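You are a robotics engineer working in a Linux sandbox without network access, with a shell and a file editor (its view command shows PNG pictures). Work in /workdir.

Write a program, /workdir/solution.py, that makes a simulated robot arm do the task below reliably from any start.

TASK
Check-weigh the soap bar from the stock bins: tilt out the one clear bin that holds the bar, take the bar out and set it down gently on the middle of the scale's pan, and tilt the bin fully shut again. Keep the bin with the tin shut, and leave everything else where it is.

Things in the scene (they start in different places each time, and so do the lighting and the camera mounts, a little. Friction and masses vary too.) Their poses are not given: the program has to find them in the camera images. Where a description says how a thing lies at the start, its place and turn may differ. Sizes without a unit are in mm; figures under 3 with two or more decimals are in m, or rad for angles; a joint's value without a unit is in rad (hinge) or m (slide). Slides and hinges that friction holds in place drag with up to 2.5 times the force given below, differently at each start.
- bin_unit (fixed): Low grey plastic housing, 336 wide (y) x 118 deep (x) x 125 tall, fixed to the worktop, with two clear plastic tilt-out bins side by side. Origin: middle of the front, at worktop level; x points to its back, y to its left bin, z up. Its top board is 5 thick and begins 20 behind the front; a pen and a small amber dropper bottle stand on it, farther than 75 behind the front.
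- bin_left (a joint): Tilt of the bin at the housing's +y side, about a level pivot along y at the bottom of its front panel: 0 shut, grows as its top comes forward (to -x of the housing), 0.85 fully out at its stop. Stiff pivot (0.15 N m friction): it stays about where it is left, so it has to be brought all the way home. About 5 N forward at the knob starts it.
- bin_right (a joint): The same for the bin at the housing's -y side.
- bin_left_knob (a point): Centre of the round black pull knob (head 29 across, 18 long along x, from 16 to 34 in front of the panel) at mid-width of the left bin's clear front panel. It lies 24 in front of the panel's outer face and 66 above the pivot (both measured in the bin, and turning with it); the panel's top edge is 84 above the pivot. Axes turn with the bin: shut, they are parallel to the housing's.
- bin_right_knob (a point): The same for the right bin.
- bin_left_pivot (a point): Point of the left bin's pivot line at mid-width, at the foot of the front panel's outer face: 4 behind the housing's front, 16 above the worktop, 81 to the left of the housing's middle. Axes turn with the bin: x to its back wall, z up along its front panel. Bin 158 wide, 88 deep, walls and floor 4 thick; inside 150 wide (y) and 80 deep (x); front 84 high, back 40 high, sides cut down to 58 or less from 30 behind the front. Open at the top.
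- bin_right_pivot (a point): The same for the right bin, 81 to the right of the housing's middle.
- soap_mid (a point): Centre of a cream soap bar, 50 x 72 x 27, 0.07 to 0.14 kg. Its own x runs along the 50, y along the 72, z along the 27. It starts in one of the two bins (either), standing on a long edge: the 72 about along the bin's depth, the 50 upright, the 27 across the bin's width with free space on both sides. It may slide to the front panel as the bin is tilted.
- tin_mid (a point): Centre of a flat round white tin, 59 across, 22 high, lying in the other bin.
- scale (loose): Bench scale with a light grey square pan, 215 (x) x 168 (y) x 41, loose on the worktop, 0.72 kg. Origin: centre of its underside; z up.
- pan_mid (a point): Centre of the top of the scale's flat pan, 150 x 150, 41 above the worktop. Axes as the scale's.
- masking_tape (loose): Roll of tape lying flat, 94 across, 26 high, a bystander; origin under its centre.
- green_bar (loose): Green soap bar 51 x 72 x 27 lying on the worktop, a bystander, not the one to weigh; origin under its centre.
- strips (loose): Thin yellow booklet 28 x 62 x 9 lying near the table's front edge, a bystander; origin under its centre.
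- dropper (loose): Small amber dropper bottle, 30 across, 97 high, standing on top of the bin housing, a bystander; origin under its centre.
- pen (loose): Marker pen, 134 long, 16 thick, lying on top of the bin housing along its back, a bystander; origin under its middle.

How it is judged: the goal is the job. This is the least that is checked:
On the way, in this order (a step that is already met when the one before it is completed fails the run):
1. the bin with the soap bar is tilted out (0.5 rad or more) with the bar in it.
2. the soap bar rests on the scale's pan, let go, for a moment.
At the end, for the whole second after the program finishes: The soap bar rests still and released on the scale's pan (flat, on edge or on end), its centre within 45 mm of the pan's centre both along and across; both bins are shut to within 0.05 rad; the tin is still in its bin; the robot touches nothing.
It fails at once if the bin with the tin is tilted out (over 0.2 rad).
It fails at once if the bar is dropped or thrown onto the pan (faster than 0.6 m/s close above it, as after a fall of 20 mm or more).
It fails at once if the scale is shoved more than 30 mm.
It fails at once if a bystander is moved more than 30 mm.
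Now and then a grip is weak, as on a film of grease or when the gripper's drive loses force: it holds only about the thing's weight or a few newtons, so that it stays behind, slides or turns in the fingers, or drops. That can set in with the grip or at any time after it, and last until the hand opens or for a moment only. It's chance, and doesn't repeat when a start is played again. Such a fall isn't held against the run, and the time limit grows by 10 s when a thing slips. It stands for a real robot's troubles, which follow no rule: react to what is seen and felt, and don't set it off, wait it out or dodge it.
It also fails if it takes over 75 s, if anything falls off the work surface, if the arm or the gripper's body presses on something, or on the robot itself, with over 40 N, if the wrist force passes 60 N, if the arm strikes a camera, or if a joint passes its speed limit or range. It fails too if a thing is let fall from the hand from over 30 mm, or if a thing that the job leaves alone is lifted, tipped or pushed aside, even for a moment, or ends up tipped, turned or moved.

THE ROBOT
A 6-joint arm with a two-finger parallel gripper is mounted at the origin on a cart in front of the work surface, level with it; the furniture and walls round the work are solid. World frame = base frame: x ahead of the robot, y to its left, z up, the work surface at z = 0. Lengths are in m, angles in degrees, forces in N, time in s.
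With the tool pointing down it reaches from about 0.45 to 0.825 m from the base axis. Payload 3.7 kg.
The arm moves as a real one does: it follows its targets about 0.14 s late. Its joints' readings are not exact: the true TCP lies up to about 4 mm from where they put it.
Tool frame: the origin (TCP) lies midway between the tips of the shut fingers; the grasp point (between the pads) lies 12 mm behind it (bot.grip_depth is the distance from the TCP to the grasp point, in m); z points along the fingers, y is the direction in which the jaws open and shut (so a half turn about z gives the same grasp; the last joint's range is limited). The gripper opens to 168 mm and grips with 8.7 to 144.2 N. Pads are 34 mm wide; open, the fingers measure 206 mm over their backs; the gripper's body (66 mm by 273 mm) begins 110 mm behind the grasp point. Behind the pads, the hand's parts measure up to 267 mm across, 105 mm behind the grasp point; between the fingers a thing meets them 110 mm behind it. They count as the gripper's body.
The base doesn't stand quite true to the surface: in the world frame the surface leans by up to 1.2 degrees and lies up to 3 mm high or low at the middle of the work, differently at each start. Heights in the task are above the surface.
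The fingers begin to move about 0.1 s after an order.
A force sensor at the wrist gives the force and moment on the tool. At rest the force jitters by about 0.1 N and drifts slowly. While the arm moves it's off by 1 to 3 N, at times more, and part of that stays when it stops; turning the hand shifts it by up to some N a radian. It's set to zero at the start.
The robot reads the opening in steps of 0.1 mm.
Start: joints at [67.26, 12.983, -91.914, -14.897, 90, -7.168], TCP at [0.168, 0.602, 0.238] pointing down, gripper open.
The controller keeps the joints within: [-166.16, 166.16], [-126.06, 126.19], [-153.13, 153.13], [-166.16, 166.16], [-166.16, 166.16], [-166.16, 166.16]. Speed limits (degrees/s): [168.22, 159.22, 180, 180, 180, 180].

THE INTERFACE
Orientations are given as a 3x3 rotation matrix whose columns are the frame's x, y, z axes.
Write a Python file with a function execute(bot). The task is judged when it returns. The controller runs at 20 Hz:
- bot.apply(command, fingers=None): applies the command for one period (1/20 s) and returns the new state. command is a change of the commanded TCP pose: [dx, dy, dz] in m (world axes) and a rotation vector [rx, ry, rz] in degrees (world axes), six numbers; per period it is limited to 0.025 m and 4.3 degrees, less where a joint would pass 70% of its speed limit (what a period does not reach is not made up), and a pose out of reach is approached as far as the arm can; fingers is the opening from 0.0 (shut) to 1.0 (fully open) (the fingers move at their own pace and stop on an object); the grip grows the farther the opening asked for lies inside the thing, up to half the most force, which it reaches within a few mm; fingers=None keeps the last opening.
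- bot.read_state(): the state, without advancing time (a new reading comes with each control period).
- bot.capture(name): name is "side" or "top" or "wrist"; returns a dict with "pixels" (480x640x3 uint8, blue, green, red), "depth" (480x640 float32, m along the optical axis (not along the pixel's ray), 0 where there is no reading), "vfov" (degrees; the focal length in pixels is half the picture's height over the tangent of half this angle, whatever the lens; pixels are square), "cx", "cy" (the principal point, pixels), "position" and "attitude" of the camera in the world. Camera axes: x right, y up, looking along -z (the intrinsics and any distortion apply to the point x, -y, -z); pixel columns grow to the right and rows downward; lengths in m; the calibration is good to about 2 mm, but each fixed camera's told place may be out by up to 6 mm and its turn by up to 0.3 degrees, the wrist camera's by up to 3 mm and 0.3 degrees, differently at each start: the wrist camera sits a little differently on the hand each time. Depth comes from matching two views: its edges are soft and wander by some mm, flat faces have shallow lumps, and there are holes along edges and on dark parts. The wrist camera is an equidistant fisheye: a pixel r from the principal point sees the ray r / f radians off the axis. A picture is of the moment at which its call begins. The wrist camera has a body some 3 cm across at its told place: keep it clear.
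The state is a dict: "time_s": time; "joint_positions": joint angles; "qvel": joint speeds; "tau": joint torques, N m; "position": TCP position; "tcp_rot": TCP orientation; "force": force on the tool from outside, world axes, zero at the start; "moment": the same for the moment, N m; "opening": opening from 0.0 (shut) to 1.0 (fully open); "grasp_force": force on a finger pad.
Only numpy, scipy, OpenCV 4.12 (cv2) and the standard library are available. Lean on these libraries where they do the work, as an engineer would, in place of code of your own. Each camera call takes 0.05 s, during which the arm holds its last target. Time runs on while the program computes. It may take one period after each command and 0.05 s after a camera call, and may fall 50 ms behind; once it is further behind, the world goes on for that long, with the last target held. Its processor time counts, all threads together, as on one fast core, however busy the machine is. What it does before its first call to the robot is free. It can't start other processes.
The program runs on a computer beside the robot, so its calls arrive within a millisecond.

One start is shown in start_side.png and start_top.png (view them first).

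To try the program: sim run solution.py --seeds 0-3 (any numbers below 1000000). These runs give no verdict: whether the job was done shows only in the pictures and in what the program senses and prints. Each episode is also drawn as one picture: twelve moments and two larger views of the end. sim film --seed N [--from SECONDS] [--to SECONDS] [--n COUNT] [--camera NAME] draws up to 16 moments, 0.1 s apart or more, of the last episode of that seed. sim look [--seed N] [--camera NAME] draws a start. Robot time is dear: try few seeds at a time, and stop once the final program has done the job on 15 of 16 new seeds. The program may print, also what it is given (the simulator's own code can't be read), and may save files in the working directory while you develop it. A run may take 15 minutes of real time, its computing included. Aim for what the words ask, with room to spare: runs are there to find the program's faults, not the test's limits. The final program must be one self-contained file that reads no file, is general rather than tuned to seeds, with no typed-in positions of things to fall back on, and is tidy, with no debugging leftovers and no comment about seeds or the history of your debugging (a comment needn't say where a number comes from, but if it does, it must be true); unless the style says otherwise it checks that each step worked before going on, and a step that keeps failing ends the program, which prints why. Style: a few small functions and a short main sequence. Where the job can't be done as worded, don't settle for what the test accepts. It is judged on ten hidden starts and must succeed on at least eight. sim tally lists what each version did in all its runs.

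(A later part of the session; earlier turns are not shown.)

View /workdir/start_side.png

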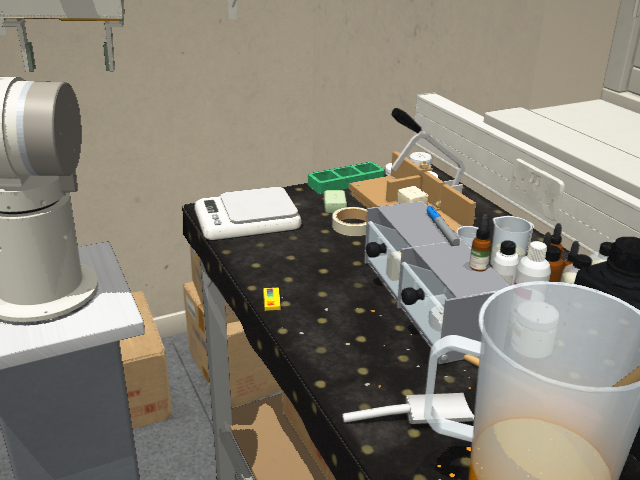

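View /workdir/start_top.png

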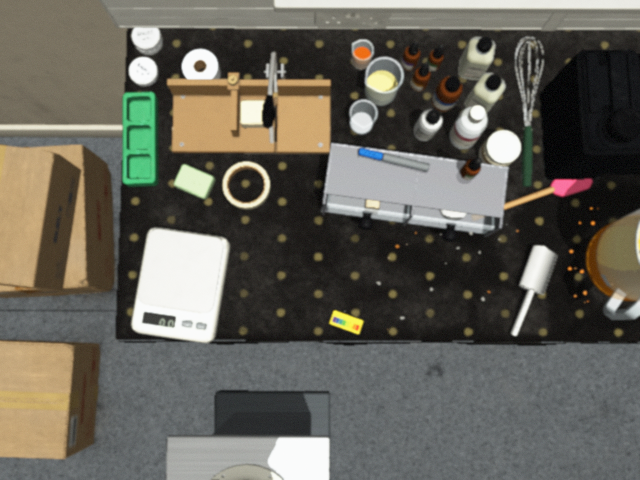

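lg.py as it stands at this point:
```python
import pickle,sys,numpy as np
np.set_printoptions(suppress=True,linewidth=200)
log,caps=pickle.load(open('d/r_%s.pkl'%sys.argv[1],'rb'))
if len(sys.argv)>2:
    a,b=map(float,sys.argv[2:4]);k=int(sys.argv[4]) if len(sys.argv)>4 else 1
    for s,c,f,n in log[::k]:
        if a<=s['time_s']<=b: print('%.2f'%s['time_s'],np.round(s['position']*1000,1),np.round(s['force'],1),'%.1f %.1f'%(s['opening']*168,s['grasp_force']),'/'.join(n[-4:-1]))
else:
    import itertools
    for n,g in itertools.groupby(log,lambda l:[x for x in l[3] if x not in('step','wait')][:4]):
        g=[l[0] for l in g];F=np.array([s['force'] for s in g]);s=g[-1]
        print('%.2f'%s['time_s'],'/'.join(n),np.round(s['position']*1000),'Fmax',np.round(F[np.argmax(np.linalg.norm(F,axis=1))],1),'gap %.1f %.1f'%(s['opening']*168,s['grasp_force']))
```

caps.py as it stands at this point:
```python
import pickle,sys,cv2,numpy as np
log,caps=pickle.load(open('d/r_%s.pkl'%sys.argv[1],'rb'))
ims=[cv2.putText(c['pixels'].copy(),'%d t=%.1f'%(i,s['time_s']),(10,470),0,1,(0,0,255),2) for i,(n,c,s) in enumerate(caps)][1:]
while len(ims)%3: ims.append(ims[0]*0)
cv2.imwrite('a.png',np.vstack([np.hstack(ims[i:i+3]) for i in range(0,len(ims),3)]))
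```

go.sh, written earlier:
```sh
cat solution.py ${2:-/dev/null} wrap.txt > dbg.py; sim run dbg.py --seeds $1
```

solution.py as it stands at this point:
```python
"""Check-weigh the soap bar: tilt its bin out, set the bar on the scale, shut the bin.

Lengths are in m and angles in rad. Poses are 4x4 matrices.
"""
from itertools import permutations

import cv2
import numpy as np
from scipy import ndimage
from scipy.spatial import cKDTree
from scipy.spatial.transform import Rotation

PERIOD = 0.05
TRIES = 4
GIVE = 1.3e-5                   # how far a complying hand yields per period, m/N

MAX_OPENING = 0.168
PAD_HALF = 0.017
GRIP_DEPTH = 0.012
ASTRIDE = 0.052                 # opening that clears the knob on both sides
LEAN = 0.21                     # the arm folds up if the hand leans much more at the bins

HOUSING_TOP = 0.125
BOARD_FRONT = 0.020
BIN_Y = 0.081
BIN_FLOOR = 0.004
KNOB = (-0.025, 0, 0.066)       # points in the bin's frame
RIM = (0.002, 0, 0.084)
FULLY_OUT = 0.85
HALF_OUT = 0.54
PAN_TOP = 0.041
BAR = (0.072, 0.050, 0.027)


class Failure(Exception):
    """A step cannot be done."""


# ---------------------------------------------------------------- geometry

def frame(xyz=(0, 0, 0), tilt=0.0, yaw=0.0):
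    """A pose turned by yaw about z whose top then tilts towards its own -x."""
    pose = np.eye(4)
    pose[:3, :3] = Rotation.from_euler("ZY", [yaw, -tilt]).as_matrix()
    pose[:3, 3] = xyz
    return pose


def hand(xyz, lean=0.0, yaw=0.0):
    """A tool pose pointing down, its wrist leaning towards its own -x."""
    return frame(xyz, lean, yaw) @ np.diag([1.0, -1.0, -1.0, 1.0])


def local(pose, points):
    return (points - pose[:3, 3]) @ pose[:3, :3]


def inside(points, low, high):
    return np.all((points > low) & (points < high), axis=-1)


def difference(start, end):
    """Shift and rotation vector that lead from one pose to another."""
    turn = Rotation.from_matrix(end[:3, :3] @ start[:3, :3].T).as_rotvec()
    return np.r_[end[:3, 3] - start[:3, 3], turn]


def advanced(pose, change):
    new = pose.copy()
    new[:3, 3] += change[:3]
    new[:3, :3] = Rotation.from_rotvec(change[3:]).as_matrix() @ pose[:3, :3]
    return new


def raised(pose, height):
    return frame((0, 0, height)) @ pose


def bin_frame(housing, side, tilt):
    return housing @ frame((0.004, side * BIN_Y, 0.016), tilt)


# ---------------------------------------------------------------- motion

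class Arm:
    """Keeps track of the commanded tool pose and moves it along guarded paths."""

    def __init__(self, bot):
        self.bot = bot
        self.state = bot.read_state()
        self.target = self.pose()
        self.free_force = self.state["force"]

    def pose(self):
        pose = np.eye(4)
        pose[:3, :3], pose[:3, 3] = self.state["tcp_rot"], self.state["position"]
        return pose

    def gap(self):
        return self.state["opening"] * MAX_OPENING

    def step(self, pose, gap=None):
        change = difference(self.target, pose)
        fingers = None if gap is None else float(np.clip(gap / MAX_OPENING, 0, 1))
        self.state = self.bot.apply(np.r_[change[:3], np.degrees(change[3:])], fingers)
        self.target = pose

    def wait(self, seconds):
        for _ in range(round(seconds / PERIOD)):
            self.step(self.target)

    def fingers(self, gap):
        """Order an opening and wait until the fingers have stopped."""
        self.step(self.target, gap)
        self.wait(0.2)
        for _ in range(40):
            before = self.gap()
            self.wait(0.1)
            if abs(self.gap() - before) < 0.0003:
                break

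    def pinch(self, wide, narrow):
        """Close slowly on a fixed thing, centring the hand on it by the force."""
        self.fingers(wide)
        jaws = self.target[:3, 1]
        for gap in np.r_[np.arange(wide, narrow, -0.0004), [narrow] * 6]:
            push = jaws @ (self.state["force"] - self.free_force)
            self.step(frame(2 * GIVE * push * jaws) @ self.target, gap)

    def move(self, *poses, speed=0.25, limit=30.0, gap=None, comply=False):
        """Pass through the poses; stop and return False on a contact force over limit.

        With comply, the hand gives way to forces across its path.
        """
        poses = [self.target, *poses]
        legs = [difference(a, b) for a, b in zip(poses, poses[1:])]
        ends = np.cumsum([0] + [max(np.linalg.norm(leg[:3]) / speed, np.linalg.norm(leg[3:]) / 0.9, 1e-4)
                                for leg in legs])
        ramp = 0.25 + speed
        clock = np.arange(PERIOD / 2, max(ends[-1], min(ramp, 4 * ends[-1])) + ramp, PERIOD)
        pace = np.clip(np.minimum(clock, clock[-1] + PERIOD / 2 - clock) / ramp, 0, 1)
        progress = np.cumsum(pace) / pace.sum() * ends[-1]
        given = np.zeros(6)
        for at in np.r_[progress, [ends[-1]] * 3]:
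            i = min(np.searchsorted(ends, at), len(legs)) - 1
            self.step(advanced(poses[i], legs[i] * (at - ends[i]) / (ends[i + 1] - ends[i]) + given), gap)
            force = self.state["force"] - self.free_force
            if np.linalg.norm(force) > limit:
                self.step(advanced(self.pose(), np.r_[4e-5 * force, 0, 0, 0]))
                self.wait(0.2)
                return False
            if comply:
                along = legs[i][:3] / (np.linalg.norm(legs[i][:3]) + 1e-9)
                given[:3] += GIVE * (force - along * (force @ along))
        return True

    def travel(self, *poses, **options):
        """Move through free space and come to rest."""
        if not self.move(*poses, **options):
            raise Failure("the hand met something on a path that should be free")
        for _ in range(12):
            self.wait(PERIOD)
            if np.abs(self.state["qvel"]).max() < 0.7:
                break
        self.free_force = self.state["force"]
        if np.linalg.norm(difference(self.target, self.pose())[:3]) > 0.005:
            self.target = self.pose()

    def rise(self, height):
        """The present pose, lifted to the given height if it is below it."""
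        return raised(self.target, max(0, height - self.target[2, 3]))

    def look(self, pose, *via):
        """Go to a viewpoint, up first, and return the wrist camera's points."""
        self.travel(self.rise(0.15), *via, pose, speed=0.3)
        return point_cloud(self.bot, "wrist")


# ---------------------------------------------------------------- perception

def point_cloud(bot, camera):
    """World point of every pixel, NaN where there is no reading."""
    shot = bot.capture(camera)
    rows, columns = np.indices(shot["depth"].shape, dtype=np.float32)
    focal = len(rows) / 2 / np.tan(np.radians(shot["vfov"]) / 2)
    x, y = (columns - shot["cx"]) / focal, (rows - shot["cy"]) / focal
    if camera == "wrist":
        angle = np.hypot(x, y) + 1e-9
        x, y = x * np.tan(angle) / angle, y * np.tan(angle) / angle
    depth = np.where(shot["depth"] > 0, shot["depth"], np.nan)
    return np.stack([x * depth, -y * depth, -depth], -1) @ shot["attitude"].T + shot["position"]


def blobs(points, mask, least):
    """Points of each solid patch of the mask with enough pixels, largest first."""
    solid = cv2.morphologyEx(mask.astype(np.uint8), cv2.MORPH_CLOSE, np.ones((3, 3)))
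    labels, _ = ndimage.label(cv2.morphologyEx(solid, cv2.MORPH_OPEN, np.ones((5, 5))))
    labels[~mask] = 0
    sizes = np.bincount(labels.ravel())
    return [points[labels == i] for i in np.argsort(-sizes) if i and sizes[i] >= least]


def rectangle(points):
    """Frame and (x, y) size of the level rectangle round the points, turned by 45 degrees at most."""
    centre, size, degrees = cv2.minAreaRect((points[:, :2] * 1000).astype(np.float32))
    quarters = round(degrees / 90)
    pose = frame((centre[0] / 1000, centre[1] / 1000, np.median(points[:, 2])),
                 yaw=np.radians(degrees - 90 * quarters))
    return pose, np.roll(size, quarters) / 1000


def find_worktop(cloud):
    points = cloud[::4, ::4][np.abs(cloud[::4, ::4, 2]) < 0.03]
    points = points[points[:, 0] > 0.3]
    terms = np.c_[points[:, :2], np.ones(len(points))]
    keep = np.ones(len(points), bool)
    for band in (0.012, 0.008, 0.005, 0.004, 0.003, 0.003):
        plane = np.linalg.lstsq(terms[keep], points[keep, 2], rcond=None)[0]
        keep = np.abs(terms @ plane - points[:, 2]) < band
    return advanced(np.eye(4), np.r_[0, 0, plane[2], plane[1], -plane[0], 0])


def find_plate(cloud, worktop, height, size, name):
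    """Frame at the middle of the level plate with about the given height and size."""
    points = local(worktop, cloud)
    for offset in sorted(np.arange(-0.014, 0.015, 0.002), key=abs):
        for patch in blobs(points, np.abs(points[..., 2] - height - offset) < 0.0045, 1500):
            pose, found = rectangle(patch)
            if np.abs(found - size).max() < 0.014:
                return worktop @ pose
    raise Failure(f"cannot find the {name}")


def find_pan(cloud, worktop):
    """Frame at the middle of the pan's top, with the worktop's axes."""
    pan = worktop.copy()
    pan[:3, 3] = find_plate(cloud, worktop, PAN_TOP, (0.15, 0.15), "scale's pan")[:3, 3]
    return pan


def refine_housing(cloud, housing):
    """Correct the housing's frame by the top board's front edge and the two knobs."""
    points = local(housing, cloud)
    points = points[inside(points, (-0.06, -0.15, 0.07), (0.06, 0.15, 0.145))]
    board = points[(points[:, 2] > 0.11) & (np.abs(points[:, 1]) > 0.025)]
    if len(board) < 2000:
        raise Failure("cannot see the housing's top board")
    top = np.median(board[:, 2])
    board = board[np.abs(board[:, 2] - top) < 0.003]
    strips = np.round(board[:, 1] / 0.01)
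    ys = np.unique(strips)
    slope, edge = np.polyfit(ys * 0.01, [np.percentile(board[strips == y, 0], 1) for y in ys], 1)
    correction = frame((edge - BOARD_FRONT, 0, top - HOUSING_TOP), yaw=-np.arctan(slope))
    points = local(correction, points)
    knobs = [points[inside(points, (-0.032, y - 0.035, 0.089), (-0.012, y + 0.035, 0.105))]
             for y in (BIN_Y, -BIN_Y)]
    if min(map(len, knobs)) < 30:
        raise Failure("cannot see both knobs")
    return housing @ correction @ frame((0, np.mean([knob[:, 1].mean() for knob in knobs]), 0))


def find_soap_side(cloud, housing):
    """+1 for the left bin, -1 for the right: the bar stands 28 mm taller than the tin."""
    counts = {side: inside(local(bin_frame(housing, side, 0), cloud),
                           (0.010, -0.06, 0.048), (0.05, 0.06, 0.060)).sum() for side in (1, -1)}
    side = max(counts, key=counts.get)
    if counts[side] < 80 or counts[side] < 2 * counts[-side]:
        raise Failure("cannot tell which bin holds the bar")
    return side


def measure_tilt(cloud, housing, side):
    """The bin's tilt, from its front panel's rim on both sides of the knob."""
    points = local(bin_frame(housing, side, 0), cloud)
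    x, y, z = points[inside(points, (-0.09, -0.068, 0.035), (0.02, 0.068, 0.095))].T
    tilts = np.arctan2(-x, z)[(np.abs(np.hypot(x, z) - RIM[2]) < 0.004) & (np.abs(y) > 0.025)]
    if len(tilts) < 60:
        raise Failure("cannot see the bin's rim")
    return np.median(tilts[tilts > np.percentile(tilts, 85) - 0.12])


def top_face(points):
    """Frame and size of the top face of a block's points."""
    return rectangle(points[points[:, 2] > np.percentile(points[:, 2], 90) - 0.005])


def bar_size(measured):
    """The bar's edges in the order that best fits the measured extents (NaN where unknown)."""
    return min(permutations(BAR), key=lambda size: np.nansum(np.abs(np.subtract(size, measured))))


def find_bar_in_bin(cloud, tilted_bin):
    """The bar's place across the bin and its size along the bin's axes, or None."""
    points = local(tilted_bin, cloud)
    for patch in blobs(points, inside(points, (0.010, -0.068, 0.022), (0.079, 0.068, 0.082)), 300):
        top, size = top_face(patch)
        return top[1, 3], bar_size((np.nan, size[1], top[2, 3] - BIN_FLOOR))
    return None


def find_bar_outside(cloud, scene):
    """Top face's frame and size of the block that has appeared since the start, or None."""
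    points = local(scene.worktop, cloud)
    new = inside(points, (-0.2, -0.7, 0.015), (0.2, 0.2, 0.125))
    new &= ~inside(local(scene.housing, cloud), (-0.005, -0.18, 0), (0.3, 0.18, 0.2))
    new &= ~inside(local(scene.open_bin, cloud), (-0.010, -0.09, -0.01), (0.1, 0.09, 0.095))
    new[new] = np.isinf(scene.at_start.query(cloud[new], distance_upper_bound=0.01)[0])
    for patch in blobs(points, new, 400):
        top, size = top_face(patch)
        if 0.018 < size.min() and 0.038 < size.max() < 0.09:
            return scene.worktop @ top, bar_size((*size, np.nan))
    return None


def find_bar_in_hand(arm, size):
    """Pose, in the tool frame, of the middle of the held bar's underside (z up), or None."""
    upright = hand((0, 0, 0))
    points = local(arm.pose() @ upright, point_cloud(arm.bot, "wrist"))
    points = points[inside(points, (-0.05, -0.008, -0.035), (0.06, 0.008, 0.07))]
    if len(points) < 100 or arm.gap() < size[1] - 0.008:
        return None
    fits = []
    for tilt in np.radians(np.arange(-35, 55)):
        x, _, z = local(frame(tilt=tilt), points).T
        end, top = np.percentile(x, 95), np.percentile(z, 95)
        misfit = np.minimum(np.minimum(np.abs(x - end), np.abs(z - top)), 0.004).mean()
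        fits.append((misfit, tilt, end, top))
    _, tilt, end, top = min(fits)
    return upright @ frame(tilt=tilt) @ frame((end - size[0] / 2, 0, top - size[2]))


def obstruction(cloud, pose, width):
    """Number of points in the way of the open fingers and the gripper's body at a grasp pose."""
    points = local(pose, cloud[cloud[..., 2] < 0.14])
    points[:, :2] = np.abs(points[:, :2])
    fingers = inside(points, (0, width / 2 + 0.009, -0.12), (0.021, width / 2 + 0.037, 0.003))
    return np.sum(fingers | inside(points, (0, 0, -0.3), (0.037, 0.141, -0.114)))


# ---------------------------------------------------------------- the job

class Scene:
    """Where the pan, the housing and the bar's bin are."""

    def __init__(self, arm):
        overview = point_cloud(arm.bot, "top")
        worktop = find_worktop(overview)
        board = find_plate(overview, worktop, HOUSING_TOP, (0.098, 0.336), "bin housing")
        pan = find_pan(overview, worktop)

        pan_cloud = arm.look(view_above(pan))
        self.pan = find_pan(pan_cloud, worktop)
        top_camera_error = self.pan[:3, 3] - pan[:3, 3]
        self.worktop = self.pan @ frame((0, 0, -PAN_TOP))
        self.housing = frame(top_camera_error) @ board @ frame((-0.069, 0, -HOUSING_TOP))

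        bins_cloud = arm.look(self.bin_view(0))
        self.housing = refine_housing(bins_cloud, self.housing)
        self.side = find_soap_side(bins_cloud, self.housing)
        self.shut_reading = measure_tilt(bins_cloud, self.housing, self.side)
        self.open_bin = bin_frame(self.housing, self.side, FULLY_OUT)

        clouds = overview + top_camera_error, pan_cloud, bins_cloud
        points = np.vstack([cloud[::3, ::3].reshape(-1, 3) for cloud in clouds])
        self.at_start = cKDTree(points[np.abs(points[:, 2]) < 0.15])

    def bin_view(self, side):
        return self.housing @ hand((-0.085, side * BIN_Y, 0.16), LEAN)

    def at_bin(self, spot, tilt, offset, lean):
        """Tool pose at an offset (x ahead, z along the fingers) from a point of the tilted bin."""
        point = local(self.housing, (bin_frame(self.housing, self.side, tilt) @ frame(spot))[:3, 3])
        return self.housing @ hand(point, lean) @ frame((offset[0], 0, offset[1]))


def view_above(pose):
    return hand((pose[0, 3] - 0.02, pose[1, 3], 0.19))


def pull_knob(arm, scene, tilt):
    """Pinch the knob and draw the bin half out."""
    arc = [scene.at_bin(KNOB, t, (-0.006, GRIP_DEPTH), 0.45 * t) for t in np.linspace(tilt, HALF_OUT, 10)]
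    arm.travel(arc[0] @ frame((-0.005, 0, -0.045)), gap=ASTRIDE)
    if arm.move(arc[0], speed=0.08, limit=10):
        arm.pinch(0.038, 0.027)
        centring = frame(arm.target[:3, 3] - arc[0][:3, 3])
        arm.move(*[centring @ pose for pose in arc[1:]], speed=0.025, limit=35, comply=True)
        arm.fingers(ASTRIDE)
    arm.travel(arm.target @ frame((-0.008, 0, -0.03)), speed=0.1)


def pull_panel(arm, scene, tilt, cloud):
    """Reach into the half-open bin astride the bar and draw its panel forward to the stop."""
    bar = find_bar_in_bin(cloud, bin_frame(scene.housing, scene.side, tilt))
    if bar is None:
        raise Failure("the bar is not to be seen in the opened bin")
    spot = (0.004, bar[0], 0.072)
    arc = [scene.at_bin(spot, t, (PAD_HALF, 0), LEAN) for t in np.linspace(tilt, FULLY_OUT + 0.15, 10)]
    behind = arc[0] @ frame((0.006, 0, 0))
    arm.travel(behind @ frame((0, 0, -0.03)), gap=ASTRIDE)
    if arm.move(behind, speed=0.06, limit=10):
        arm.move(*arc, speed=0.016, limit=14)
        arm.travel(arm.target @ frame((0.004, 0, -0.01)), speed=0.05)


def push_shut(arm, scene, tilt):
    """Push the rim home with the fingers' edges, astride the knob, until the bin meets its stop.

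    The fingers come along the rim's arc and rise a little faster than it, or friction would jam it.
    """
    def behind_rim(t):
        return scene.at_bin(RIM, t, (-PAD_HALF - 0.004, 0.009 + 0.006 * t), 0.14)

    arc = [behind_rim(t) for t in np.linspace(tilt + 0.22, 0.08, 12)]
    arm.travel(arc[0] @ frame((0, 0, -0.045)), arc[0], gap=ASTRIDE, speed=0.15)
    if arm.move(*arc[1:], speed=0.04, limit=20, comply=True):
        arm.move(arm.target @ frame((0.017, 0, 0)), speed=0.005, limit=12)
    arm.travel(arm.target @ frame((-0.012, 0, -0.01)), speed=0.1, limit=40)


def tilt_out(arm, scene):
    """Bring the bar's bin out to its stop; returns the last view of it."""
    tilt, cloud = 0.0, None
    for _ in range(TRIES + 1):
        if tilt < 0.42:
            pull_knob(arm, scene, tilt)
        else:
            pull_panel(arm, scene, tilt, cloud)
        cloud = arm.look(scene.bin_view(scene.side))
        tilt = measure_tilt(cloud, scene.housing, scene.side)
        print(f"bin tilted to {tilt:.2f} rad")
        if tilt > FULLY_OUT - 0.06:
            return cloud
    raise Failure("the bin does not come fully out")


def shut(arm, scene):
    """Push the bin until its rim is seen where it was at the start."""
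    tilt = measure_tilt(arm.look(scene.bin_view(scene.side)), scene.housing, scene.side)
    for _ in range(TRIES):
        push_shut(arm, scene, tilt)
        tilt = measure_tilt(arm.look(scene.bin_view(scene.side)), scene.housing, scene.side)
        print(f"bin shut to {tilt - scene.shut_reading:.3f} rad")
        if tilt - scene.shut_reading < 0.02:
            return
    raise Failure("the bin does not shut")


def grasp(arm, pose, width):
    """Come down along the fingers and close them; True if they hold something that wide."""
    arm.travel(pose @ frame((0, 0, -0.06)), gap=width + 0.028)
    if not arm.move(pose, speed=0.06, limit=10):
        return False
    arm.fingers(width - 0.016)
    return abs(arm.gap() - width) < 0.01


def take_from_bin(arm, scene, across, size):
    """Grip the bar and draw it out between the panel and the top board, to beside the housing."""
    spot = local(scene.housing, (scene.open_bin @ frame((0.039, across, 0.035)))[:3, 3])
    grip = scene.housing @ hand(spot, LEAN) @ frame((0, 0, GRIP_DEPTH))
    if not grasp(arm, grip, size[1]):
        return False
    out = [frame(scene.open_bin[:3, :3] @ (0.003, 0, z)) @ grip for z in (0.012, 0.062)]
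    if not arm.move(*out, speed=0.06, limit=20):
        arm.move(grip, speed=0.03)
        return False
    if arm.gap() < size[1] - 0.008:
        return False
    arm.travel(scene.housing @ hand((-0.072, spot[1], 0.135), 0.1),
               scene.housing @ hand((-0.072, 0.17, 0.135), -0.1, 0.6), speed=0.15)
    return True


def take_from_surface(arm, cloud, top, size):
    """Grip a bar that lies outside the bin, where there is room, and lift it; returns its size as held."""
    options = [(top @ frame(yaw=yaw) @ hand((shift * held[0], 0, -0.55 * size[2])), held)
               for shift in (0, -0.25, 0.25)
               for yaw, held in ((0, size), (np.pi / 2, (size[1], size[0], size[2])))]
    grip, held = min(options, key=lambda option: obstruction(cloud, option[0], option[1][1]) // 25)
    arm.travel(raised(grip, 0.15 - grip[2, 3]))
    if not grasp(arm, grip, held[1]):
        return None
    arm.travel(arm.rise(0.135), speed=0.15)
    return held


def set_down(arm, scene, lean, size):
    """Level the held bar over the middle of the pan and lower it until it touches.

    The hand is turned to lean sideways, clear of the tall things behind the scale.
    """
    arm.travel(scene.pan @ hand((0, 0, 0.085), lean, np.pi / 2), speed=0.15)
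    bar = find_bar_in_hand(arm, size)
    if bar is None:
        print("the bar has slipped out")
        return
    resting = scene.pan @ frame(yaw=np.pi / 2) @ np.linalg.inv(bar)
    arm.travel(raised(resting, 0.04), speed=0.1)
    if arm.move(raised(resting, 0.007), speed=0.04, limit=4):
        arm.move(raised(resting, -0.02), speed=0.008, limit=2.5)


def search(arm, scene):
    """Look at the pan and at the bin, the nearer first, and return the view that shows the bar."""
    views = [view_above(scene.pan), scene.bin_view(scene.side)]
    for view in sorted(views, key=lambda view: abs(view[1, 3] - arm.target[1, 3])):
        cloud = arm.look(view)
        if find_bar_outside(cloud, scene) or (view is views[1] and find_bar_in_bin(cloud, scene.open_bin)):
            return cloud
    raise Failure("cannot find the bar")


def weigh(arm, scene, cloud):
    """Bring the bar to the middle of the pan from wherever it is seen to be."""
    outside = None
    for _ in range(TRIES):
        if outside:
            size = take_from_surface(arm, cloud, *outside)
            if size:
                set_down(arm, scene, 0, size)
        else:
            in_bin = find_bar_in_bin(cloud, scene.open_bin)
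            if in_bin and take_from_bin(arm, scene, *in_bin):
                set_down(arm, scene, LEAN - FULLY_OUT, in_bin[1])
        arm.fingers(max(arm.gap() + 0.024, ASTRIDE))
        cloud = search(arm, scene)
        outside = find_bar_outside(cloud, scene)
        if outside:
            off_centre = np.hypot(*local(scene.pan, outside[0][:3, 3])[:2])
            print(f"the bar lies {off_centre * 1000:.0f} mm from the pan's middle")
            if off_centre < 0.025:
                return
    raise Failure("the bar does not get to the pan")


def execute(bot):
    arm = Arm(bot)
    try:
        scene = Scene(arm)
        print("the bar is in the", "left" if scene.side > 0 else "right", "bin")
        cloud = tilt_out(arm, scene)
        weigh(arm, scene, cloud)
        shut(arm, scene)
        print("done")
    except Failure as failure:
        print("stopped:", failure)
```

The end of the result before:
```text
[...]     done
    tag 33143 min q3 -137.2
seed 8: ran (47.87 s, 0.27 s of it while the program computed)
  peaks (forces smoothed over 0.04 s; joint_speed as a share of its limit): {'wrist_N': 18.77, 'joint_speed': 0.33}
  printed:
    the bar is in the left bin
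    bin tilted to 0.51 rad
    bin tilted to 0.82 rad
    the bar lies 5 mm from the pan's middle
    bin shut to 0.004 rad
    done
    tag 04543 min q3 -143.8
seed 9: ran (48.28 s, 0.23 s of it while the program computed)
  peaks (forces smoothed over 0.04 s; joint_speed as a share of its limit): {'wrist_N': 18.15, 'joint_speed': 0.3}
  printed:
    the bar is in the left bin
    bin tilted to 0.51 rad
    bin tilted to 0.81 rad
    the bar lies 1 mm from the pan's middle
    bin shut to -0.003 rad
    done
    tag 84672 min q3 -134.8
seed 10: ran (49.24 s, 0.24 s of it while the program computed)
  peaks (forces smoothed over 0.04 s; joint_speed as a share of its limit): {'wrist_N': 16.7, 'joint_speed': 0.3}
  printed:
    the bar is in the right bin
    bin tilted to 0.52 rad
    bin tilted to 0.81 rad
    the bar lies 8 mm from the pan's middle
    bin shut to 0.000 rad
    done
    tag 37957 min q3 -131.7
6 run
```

```bash
cd /workdir; sed -i 's/FULLY_OUT - 0.06/FULLY_OUT - 0.075/' solution.py
inj(){ cat > inj.txt <<E

_step=Arm.step
_st={'n':0,'gap':None}
def step(self,pose,gap=None):
    import sys
    fr=sys._getframe(1);names=[]
    while fr: names.append(fr.f_code.co_name); fr=fr.f_back
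    if gap is not None: _st['gap']=gap
    if ('$1' in names and 'grasp' not in names and 'pinch' not in names and self.state['grasp_force']>20) or _st['n']>=$2: _st['n']+=1
    k=_st['n']-$2
    if 0<=k<$3: gap=0.0285+$4
    elif k==$3: gap=_st['gap']
    _step(self,pose,gap)
Arm.step=step
E
}
inj take_from_bin 17 14 0; bash go.sh 6 inj.txt
inj take_from_bin 55 10 0.002; bash go.sh 7 inj.txt
inj set_down 14 10 0.002; bash go.sh 8 inj.txt
inj pull_knob 12 30 0.004; bash go.sh 9 inj.txt
```

```text
seed 6: ran (62.05 s, 0.4 s of it while the program computed)
  peaks (forces smoothed over 0.04 s; joint_speed as a share of its limit): {'wrist_N': 18.87, 'joint_speed': 0.32}
  printed:
    the bar is in the left bin
    bin tilted to 0.49 rad
    bin tilted to 0.81 rad
    the bar has slipped out
    the bar lies 2 mm from the pan's middle
    bin shut to -0.004 rad
    done
    tag 98756 min q3 -137.1
seed 6 drawn, picture: /workdir/pics/film_26_6.png
1 run
seed 7: ran (40.83 s, 0.28 s of it while the program computed)
  peaks (forces smoothed over 0.04 s; joint_speed as a share of its limit): {'wrist_N': 36.81, 'joint_speed': 0.27}
  printed:
    the bar is in the right bin
    bin tilted to 0.51 rad
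    bin tilted to 0.81 rad
    the bar has slipped out
    the bar lies 310 mm from the pan's middle
    stopped: the hand met something on a path that should be free
    tag 33143 min q3 -137.2
seed 7 drawn, picture: /workdir/pics/film_27_7.png
1 run
seed 8: ran (60.31 s, 0.46 s of it while the program computed)
  peaks (forces smoothed over 0.04 s; joint_speed as a share of its limit): {'wrist_N': 17.79, 'joint_speed': 0.33}
  printed:
    the bar is in the left bin
    bin tilted to 0.51 rad
    bin tilted to 0.82 rad
    the bar has slipped out
    the bar lies 154 mm from the pan's middle
    the bar lies 6 mm from the pan's middle
    bin shut to 0.004 rad
    done
    tag 04543 min q3 -143.8
seed 8 drawn, picture: /workdir/pics/film_28_8.png
1 run
seed 9: ran (57.21 s, 0.26 s of it while the program computed)
  peaks (forces smoothed over 0.04 s; joint_speed as a share of its limit): {'wrist_N': 17.64, 'joint_speed': 0.3}
  printed:
    the bar is in the left bin
    bin tilted to 0.14 rad
    bin tilted to 0.50 rad
    bin tilted to 0.81 rad
    the bar lies 0 mm from the pan's middle
    bin shut to -0.003 rad
    done
    tag 84672 min q3 -134.9
seed 9 drawn, picture: /workdir/pics/film_29_9.png
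1 run
```

```bash
cd /workdir; python3 lg.py 33143 | tail -14; python3 lg.py 98756 | sed -n 20,50p; python3 caps.py 33143
```

View /workdir/pics/film_27_7.png

View /workdir/a.png

```text
23.88 weigh/take_from_bin/grasp/fingers [ 560. -323.   51.] Fmax [-0.7 -0.3  0.5] gap 26.8 72.1
25.38 weigh/take_from_bin/move [ 516. -317.   93.] Fmax [-1.1 -1.1 -0.7] gap 26.8 72.1
27.93 weigh/take_from_bin/travel/move [517. -63. 133.] Fmax [ 4.  -1.1  0.8] gap 11.0 0.0
27.98 weigh/take_from_bin/travel [517. -63. 133.] Fmax [ 0.  -0.6 -0. ] gap 11.0 0.0
29.88 weigh/set_down/travel/move [464. 122. 126.] Fmax [-1.5  0.6 -2.6] gap 11.0 0.0
29.98 weigh/set_down/travel [464. 121. 127.] Fmax [-0.2 -0.3 -0.1] gap 11.0 0.0
30.68 weigh/fingers [464. 121. 126.] Fmax [-0.3  0.4  0. ] gap 52.0 0.0
33.38 weigh/search/look/travel [445. 123. 190.] Fmax [-0.2 -0.2 -3.1] gap 52.0 0.0
35.53 weigh/take_from_surface/travel/move [ 520. -181.  150.] Fmax [ 0.5 -2.3 -0.8] gap 52.0 0.0
35.63 weigh/take_from_surface/travel [ 520. -181.  150.] Fmax [-0.2 -0.1  0. ] gap 52.0 0.0
36.88 weigh/take_from_surface/grasp/travel [ 520. -183.   69.] Fmax [-1.8 -1.3  1.9] gap 55.0 0.0
38.33 weigh/take_from_surface/grasp/move [ 520. -182.    9.] Fmax [ 0.3 -1.2  1.1] gap 55.0 0.0
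38.78 weigh/take_from_surface/grasp/fingers [ 520. -182.    9.] Fmax [-0.4 -1.2  0.2] gap 26.8 71.7
39.53 weigh/take_from_surface/travel/move [ 518. -181.   34.] Fmax [ -4.2  -1.3 -36.6] gap 26.8 72.0
19.72 tilt_out/pull_panel/travel [ 543. -201.   81.] Fmax [ 0.2 -0.3  0.4] gap 52.0 0.0
20.97 tilt_out/look/travel/move [ 489. -200.  161.] Fmax [3.8 0.2 2.7] gap 52.0 0.0
21.07 tilt_out/look/travel [ 488. -199.  160.] Fmax [-0.4 -0.5  0.1] gap 52.0 0.0
22.32 weigh/take_from_bin/grasp/travel [ 565. -204.  115.] Fmax [-1.2  0.7  1.6] gap 55.0 0.0
23.77 weigh/take_from_bin/grasp/move [ 577. -205.   56.] Fmax [-0.7 -0.9  0. ] gap 55.0 0.0
24.22 weigh/take_from_bin/grasp/fingers [ 578. -205.   56.] Fmax [-0.3 -0.3  0.6] gap 26.8 72.1
25.72 weigh/take_from_bin/move [ 534. -201.  100.] Fmax [ 0.1 -0.5 -1.5] gap 28.5 0.0
27.27 weigh/take_from_bin/travel/move [ 510. -113.  135.] Fmax [ 1.1 -1.7 -1.3] gap 11.0 0.0
27.37 weigh/take_from_bin/travel [ 509. -113.  135.] Fmax [-0.  -0.1  0.5] gap 11.0 0.0
29.37 weigh/set_down/travel/move [469. 100. 127.] Fmax [-0.5  2.3 -2.3] gap 11.0 0.0
29.42 weigh/set_down/travel [469. 100. 127.] Fmax [-0.5  0.   0.1] gap 11.0 0.0
30.12 weigh/fingers [469. 100. 127.] Fmax [-0.2  0.4 -0.3] gap 52.0 0.0
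34.72 weigh/search/look/travel [ 488. -199.  160.] Fmax [ 1.1 -2.3 -2.5] gap 52.0 0.0
36.07 weigh/take_from_bin/grasp/travel [ 565. -204.  115.] Fmax [ 1.5 -0.6 -1. ] gap 55.0 0.0
37.52 weigh/take_from_bin/grasp/move [ 577. -205.   56.] Fmax [-0.6 -0.6  1.4] gap 55.0 0.0
37.97 weigh/take_from_bin/grasp/fingers [ 578. -205.   56.] Fmax [-0.4 -0.2  0.6] gap 26.8 72.1
39.47 weigh/take_from_bin/move [ 534. -201.  100.] Fmax [ 1.5  0.2 -1.1] gap 27.0 9.9
41.02 weigh/take_from_bin/travel/move [ 509. -113.  135.] Fmax [10.  -1.2  5. ] gap 26.8 72.1
41.12 weigh/take_from_bin/travel [ 509. -113.  135.] Fmax [ 0.1 -0.3 -1.3] gap 26.8 72.1
43.12 weigh/set_down/travel/move [469. 100. 127.] Fmax [ 0.3  1.  -2.9] gap 26.8 72.1
43.17 weigh/set_down/travel [469. 100. 127.] Fmax [-0.1  0.1 -0.9] gap 26.8 72.1
44.07 weigh/set_down/travel/move [468.  94. 104.] Fmax [-0.3  0.5 -1.9] gap 26.8 72.1
44.17 weigh/set_down/travel [468.  94. 104.] Fmax [-0.1  0.  -1.2] gap 26.8 72.1
46.57 weigh/set_down/move [468.  94.  66.] Fmax [-1.7  0.8  7.8] gap 26.8 72.1
47.12 weigh/fingers [468.  95.  66.] Fmax [-0.2 -0.2 -0.5] gap 52.0 0.0
50.07 weigh/search/look/travel [448. 101. 191.] Fmax [0.7 1.6 3.1] gap 52.0 0.0
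51.92 shut/look/travel/move [ 487. -199.  160.] Fmax [ 1.3 -2.2 -0.9] gap 52.0 0.0
52.02 shut/look/travel [ 488. -199.  161.] Fmax [ 0.  -0.   0.5] gap 52.0 0.0
53.42 shut/push_shut/travel/move [ 485. -199.   42.] Fmax [ 1.5 -0.7 -1.6] gap 52.0 0.0
53.52 shut/push_shut/travel [ 486. -199.   43.] Fmax [0.1 0.1 0.8] gap 52.0 0.0
58.37 shut/push_shut/move [ 560. -207.   88.] Fmax [-17.7   5.7   7.4] gap 52.0 1.8
```

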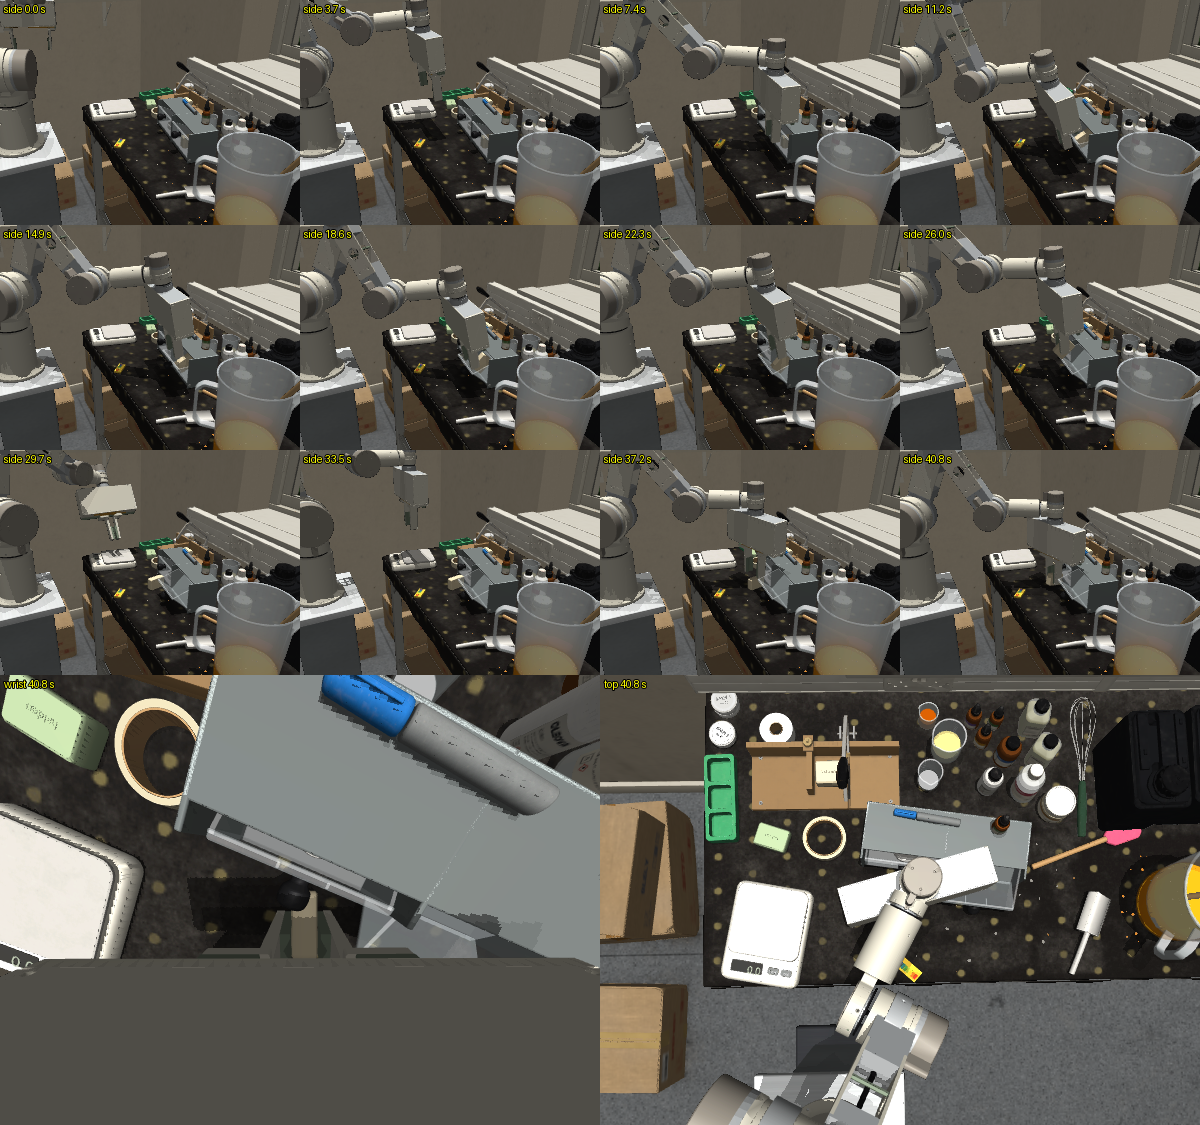

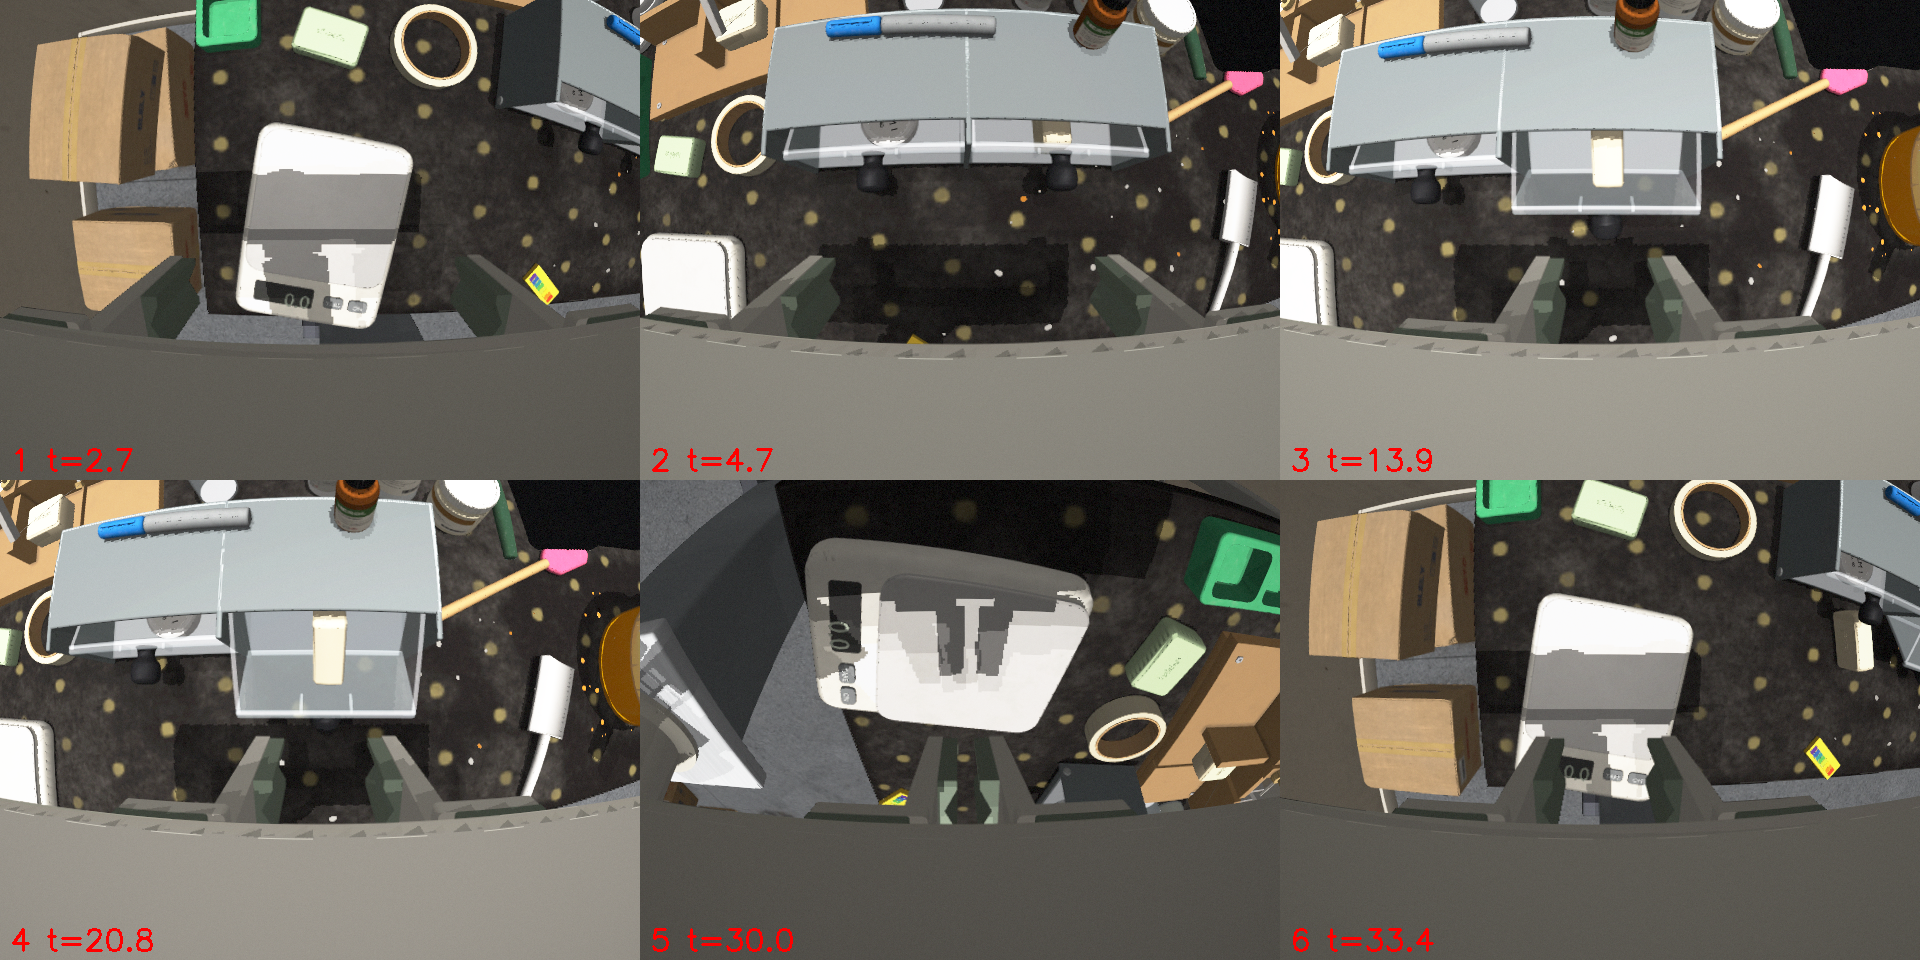

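```bash
cd /workdir; python3 lg.py 98756 38 41 2
cat edh.py - > ed6.py <<'E'
between('def take_from_bin','def set_down','''def take_from_bin(arm, scene, across, size):
    """Grip the bar, draw it out between the panel and the top board and carry it past the housing."""
    spot = local(scene.housing, (scene.open_bin @ frame((0.039, across, 0.035)))[:3, 3])
    grip = scene.housing @ hand(spot, LEAN) @ frame((0, 0, GRIP_DEPTH))
    if not grasp(arm, grip, size[1]):
        return False
    out = [frame(scene.open_bin[:3, :3] @ (0.003, 0, z)) @ grip for z in (0.012, 0.062)]
    bar = find_bar_in_hand(arm, size) if arm.move(*out, speed=0.06, limit=20) else None
    if bar is None or local(scene.open_bin, (arm.pose() @ bar)[:3, 3])[2] < 0.054:
        print("the bar has not come out with the hand")
        if arm.holds(size[1]):
            arm.move(*reversed(out), grip, speed=0.04, limit=5)
        return False
    arm.move(scene.housing @ hand((-0.085, spot[1], CARRY), 0.1),
             scene.housing @ hand((-0.085, 0.17, CARRY), -0.1, 0.6), speed=0.15)
    return arm.holds(size[1])


def take_from_surface(arm, scene, near):
    """Grip a bar that lies outside the bin and lift it; returns its size as held, or None."""
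    cloud = arm.look(view_above(near))
    found = find_bar_outside(cloud, scene)
    if found is None:
        return None
    top, size = found
    options = [(top @ frame(yaw=yaw) @ hand((shift * held[0], 0, -0.55 * size[2])), held)
               for shift in (0, -0.25, 0.25)
               for yaw, held in ((0, size), (np.pi / 2, (size[1], size[0], size[2])))]
    grip, held = min(options, key=lambda option: obstruction(cloud, option[0], option[1][1]) // 25)
    arm.travel(raised(grip, 0.15 - grip[2, 3]))
    if not grasp(arm, grip, held[1]):
        return None

    # Draw the bar out from under any knob or rim first, then keep in front of the housing.
    x, y, z = local(scene.housing, top[:3, 3])
    points = local(scene.housing, cloud)
    overhang = points[inside(points, (x - 0.05, y - 0.05, z + 0.01), (x + 0.05, y + 0.05, 0.14))]
    back = np.percentile(overhang[:, 0], 2) - 0.055 - x if len(overhang) > 50 else 0
    shifts = [(0, 0, 0.01), (back, 0, 0.012), (back, 0, CARRY - grip[2, 3])]
    if y < 0.17:
        shifts.append((-0.085 - x, 0.17 - y, CARRY - grip[2, 3]))
    path = [frame(scene.housing[:3, :3] @ shift) @ grip for shift in shifts]
    if not arm.move(*path[:2], speed=0.05, limit=10):
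        return None
    arm.travel(*path[2:], speed=0.15)
    return held if arm.holds(held[1]) else None


''')
rep('''    def step(self''','''    def holds(self, width):
        return abs(self.gap() - width) < 0.009

    def step(self''')
rep('return abs(arm.gap() - width) < 0.01','return arm.holds(width)')
rep('or arm.gap() < size[1] - 0.008','or not arm.holds(size[1])')
rep('take_from_surface(arm, cloud, *outside)','take_from_surface(arm, scene, outside[0])')
rep('\nHOUSING_TOP =','CARRY = 0.135                   # height of the fingertips while they carry the bar\n\nHOUSING_TOP =')
rep('''    arm.move(scene.housing @ hand((-0.085, spot[1], CARRY), 0.1),
             scene''','''    arm.travel(scene.housing @ hand((-0.085, spot[1], CARRY), 0.1),
               scene''')
open('solution.py','w').write(s)
E
python3 ed6.py
cat > inj.sh <<'X'
cat > inj.txt <<E

_step=Arm.step
_st={'n':0,'gap':None}
def step(self,pose,gap=None):
    import sys
    fr=sys._getframe(1);names=[]
    while fr: names.append(fr.f_code.co_name); fr=fr.f_back
    if gap is not None: _st['gap']=gap
    if ('$2' in names and 'grasp' not in names and 'pinch' not in names and self.state['grasp_force']>20) or _st['n']>=$3: _st['n']+=1
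    k=_st['n']-$3
    if 0<=k<$4: gap=0.0285+$5
    elif k==$4: gap=_st['gap']
    _step(self,pose,gap)
Arm.step=step
_f=find_bar_in_hand
def find_bar_in_hand(arm,size):
    b=_f(arm,size)
    if b is not None: print('inhand',np.round(b[:3,3]*1000),round(np.degrees(np.arctan2(b[0,2],-b[2,2]))),size)
    return b
E
bash go.sh $1 inj.txt | grep -v "run$"
X
bash inj.sh 7 take_from_bin 55 10 0.002; bash inj.sh 10 take_from_bin 12 4 0
```

```text
38.07 [ 577.6 -205.3   56.1] [-0.4 -0.2  0.7] 26.8 72.1 take_from_bin/move/step
38.17 [ 577.6 -205.3   56.4] [ 0.4 -0.4 -1.1] 26.8 72.1 take_from_bin/move/step
38.27 [ 576.1 -204.6   57.7] [ 0.6 -0.5 -1.6] 26.8 72.1 take_from_bin/move/step
38.37 [ 573.4 -204.2   61.3] [-0.3 -0.8 -1. ] 26.8 72.1 take_from_bin/move/step
38.47 [ 570.2 -204.4   66.5] [ 0.5 -0.7 -0.5] 26.8 72.1 take_from_bin/move/step
38.57 [ 566.1 -204.2   71.3] [-0.1 -0.5 -1. ] 26.8 72.1 take_from_bin/move/step
38.67 [ 561.5 -203.7   75. ] [ 0.5  0.  -0.6] 26.8 72.1 take_from_bin/move/step
38.77 [ 557.  -203.2   78.7] [ 0.6 -0.3 -0.7] 26.8 72.1 take_from_bin/move/step
38.87 [ 552.5 -202.6   82.5] [ 1.  -0.  -0.6] 26.8 72.1 take_from_bin/move/step
38.97 [ 548.1 -202.2   86.5] [-0.5  0.2 -1.2] 26.8 72.1 take_from_bin/move/step
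39.07 [ 543.6 -201.7   90.5] [-0.3  0.6 -0.9] 26.8 72.1 take_from_bin/move/step
39.17 [ 539.6 -201.3   94.5] [-0.8  0.2 -0.3] 26.8 72.1 take_from_bin/move/step
39.27 [ 536.6 -201.1   97.8] [-0.9  0.6 -0.3] 26.8 72.1 take_from_bin/move/step
39.37 [ 534.8 -200.9   99.5] [-0.2 -0.3 -0.5] 26.8 72.1 take_from_bin/move/step
39.47 [ 534.  -200.7   99.5] [-0.1 -0.  -0.2] 27.0 9.9 take_from_bin/move/step
39.57 [ 533.8 -200.5   99.3] [ 3.2 -2.   2.1] 26.8 72.1 travel/move/step
39.67 [ 532.9 -199.7   99.8] [ 9.3 -2.1  4.3] 26.8 72.1 travel/move/step
39.77 [ 530.  -198.6  102.8] [10.1 -1.4  4. ] 26.8 72.1 travel/move/step
39.87 [ 524.2 -198.1  108.7] [ 7.5 -1.1  4.6] 26.8 72.1 travel/move/step
39.97 [ 514.5 -197.7  116.4] [ 0.4 -0.4 -3.4] 26.8 72.1 travel/move/step
40.07 [ 505.4 -196.7  127. ] [-1.4 -1.9  0. ] 26.8 72.1 travel/move/step
40.17 [ 503.1 -191.3  135.6] [-1.5 -2.6  3. ] 26.8 72.1 travel/move/step
40.27 [ 502.9 -179.2  135.7] [-0.5 -1.   0.1] 26.8 72.1 travel/move/step
40.37 [ 503.5 -166.   134.5] [-0.3 -0.5 -2.6] 26.8 72.1 travel/move/step
40.47 [ 504.7 -153.4  134.3] [-0.2 -0.8 -1.5] 26.8 72.1 travel/move/step
40.57 [ 506.  -141.   134.3] [ 0.9 -0.9 -0.7] 26.8 72.1 travel/move/step
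40.67 [ 507.4 -129.5  134.4] [ 0.4  0.4 -0.1] 26.8 72.1 travel/move/step
40.77 [ 508.3 -120.5  134.2] [ 0.5 -0.3 -1.8] 26.8 72.1 travel/move/step
40.87 [ 509.  -114.9  134.3] [ 0.9  0.9 -0.3] 26.8 72.1 travel/move/step
40.97 [ 509.4 -112.7  134.5] [ 0.5  0.2 -0.9] 26.8 72.1 travel/move/step
seed 7: ran (50.12 s, 0.27 s of it while the program computed)
  peaks (forces smoothed over 0.04 s; joint_speed as a share of its limit): {'wrist_N': 17.95, 'joint_speed': 0.27}
  printed:
    the bar is in the right bin
    bin tilted to 0.51 rad
    bin tilted to 0.81 rad
    inhand [18.  0. 10.] -36 (0.072, 0.027, 0.05)
    inhand [20.  0. 10.] -39 (0.072, 0.027, 0.05)
    the bar lies 3 mm from the pan's middle
    bin shut to 0.002 rad
    done
    tag 33143 min q3 -137.2
seed 7 drawn, picture: /workdir/pics/film_30_7.png
seed 10: ran (56.01 s, 0.36 s of it while the program computed)
  peaks (forces smoothed over 0.04 s; joint_speed as a share of its limit): {'wrist_N': 17.61, 'joint_speed': 0.3}
  printed:
    the bar is in the right bin
    bin tilted to 0.52 rad
    bin tilted to 0.81 rad
    the bar has not come out with the hand
    inhand [18.  0. 12.] -36 (0.072, 0.027, 0.05)
    inhand [18.  0. 12.] -36 (0.072, 0.027, 0.05)
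    the bar lies 8 mm from the pan's middle
    bin shut to 0.002 rad
    done
    tag 37957 min q3 -131.7
seed 10 drawn, picture: /workdir/pics/film_31_10.png
```

```bash
cd /workdir; python3 lg.py 33143 25 28.6 2
```

```text
25.08 [ 523.3 -317.9   86.6] [-0.3 -0.5 -1.2] 27.0 14.2 take_from_bin/move/step
25.18 [ 519.5 -317.6   90.3] [-0.8 -0.1 -0.8] 27.0 14.2 take_from_bin/move/step
25.28 [ 517.1 -317.4   92.7] [-0.4 -0.3 -0.1] 27.0 14.2 take_from_bin/move/step
25.38 [ 515.9 -317.2   93.5] [ 0.1 -0.4 -0.2] 27.0 14.2 take_from_bin/move/step
25.53 [ 515.3 -316.8   93.1] [-0.2 -0.5  0. ] 27.0 14.2 travel/move/step
25.63 [ 514.7 -316.3   92.6] [ 0.2 -0.8 -0.8] 27.0 14.2 travel/move/step
25.73 [ 512.  -315.4   93.3] [ 1.  -1.2 -1.1] 27.0 14.2 travel/move/step
25.83 [ 506.8 -314.9   97.3] [ 0.3 -0.1 -1.5] 27.0 14.2 travel/move/step
25.93 [ 498.8 -314.   103.8] [ 0.  -0.3 -1.5] 27.0 14.2 travel/move/step
26.03 [ 487.8 -312.4  111.6] [ 0.5  0.2 -1.6] 27.0 14.2 travel/move/step
26.13 [ 476.7 -310.9  121.1] [-0.6 -2.6 -1.3] 27.0 14.2 travel/move/step
26.23 [ 471.9 -306.1  129.5] [-2.1 -3.   0.8] 27.0 14.2 travel/move/step
26.33 [ 472.5 -292.6  130.6] [-1.6 -0.1  1.8] 27.0 14.2 travel/move/step
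26.43 [ 474.  -275.4  128.2] [-0.1  0.1 -0.2] 27.0 14.2 travel/move/step
26.53 [ 476.1 -259.4  127.6] [ 0.4 -1.4 -1.8] 27.0 14.2 travel/move/step
26.63 [ 478.4 -244.5  128.4] [ 0.2 -0.7  1.3] 27.0 14.2 travel/move/step
26.73 [ 480.6 -229.8  129.1] [ 0.1 -0.3 -0.4] 27.0 14.2 travel/move/step
26.83 [ 482.7 -214.8  129.5] [-1.   0.2 -0.8] 27.0 14.2 travel/move/step
26.93 [ 484.7 -199.7  129.6] [ 0.3 -1.4 -1.6] 27.0 14.2 travel/move/step
27.03 [ 486.2 -184.3  129.2] [-0.4 -0.3 -2.3] 27.0 14.2 travel/move/step
27.13 [ 488.  -169.2  129.2] [ 0.3 -2.3 -0.3] 27.0 14.2 travel/move/step
27.23 [ 490.2 -154.2  129.6] [ 1.8 -0.2 -1.1] 27.0 14.2 travel/move/step
27.33 [ 492.3 -139.2  129.9] [ 0.  -0.5 -0.9] 27.0 14.2 travel/move/step
27.43 [ 494.4 -124.2  130.2] [ 0.2  0.2 -2. ] 27.0 14.2 travel/move/step
27.53 [ 496.5 -109.3  130.8] [ 0.   0.1 -0.8] 27.0 14.2 travel/move/step
27.63 [498.9 -94.4 131.6] [ 0.7  0.  -1.7] 27.0 14.2 travel/move/step
27.73 [500.9 -80.6 132. ] [-0.5  0.9 -0.9] 27.0 14.2 travel/move/step
27.83 [502.7 -70.3 132.3] [0.6 0.7 0. ] 27.0 14.2 travel/move/step
27.93 [503.7 -63.9 132.4] [ 0.9 -0.2 -1.7] 27.0 14.2 travel/move/step
28.03 [504.2 -61.3 132.4] [ 0.2  0.3 -0.4] 27.0 14.2 travel/move/step
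28.13 [504.2 -61.1 132.6] [-0.2 -0.4 -0.7] 27.0 14.2 travel/wait/step
28.23 [504.2 -61.3 132.6] [-0.4 -0.5 -0.4] 27.0 14.2 travel/move/step
28.33 [503.8 -60.5 132.6] [ 0.4 -1.6 -0.2] 27.0 14.2 travel/move/step
28.43 [502.8 -56.5 132.4] [-1.3 -2.2 -1. ] 27.0 14.2 travel/move/step
28.53 [501.3 -48.6 132.2] [-1.  -1.7 -0.6] 27.0 14.2 travel/move/step
```

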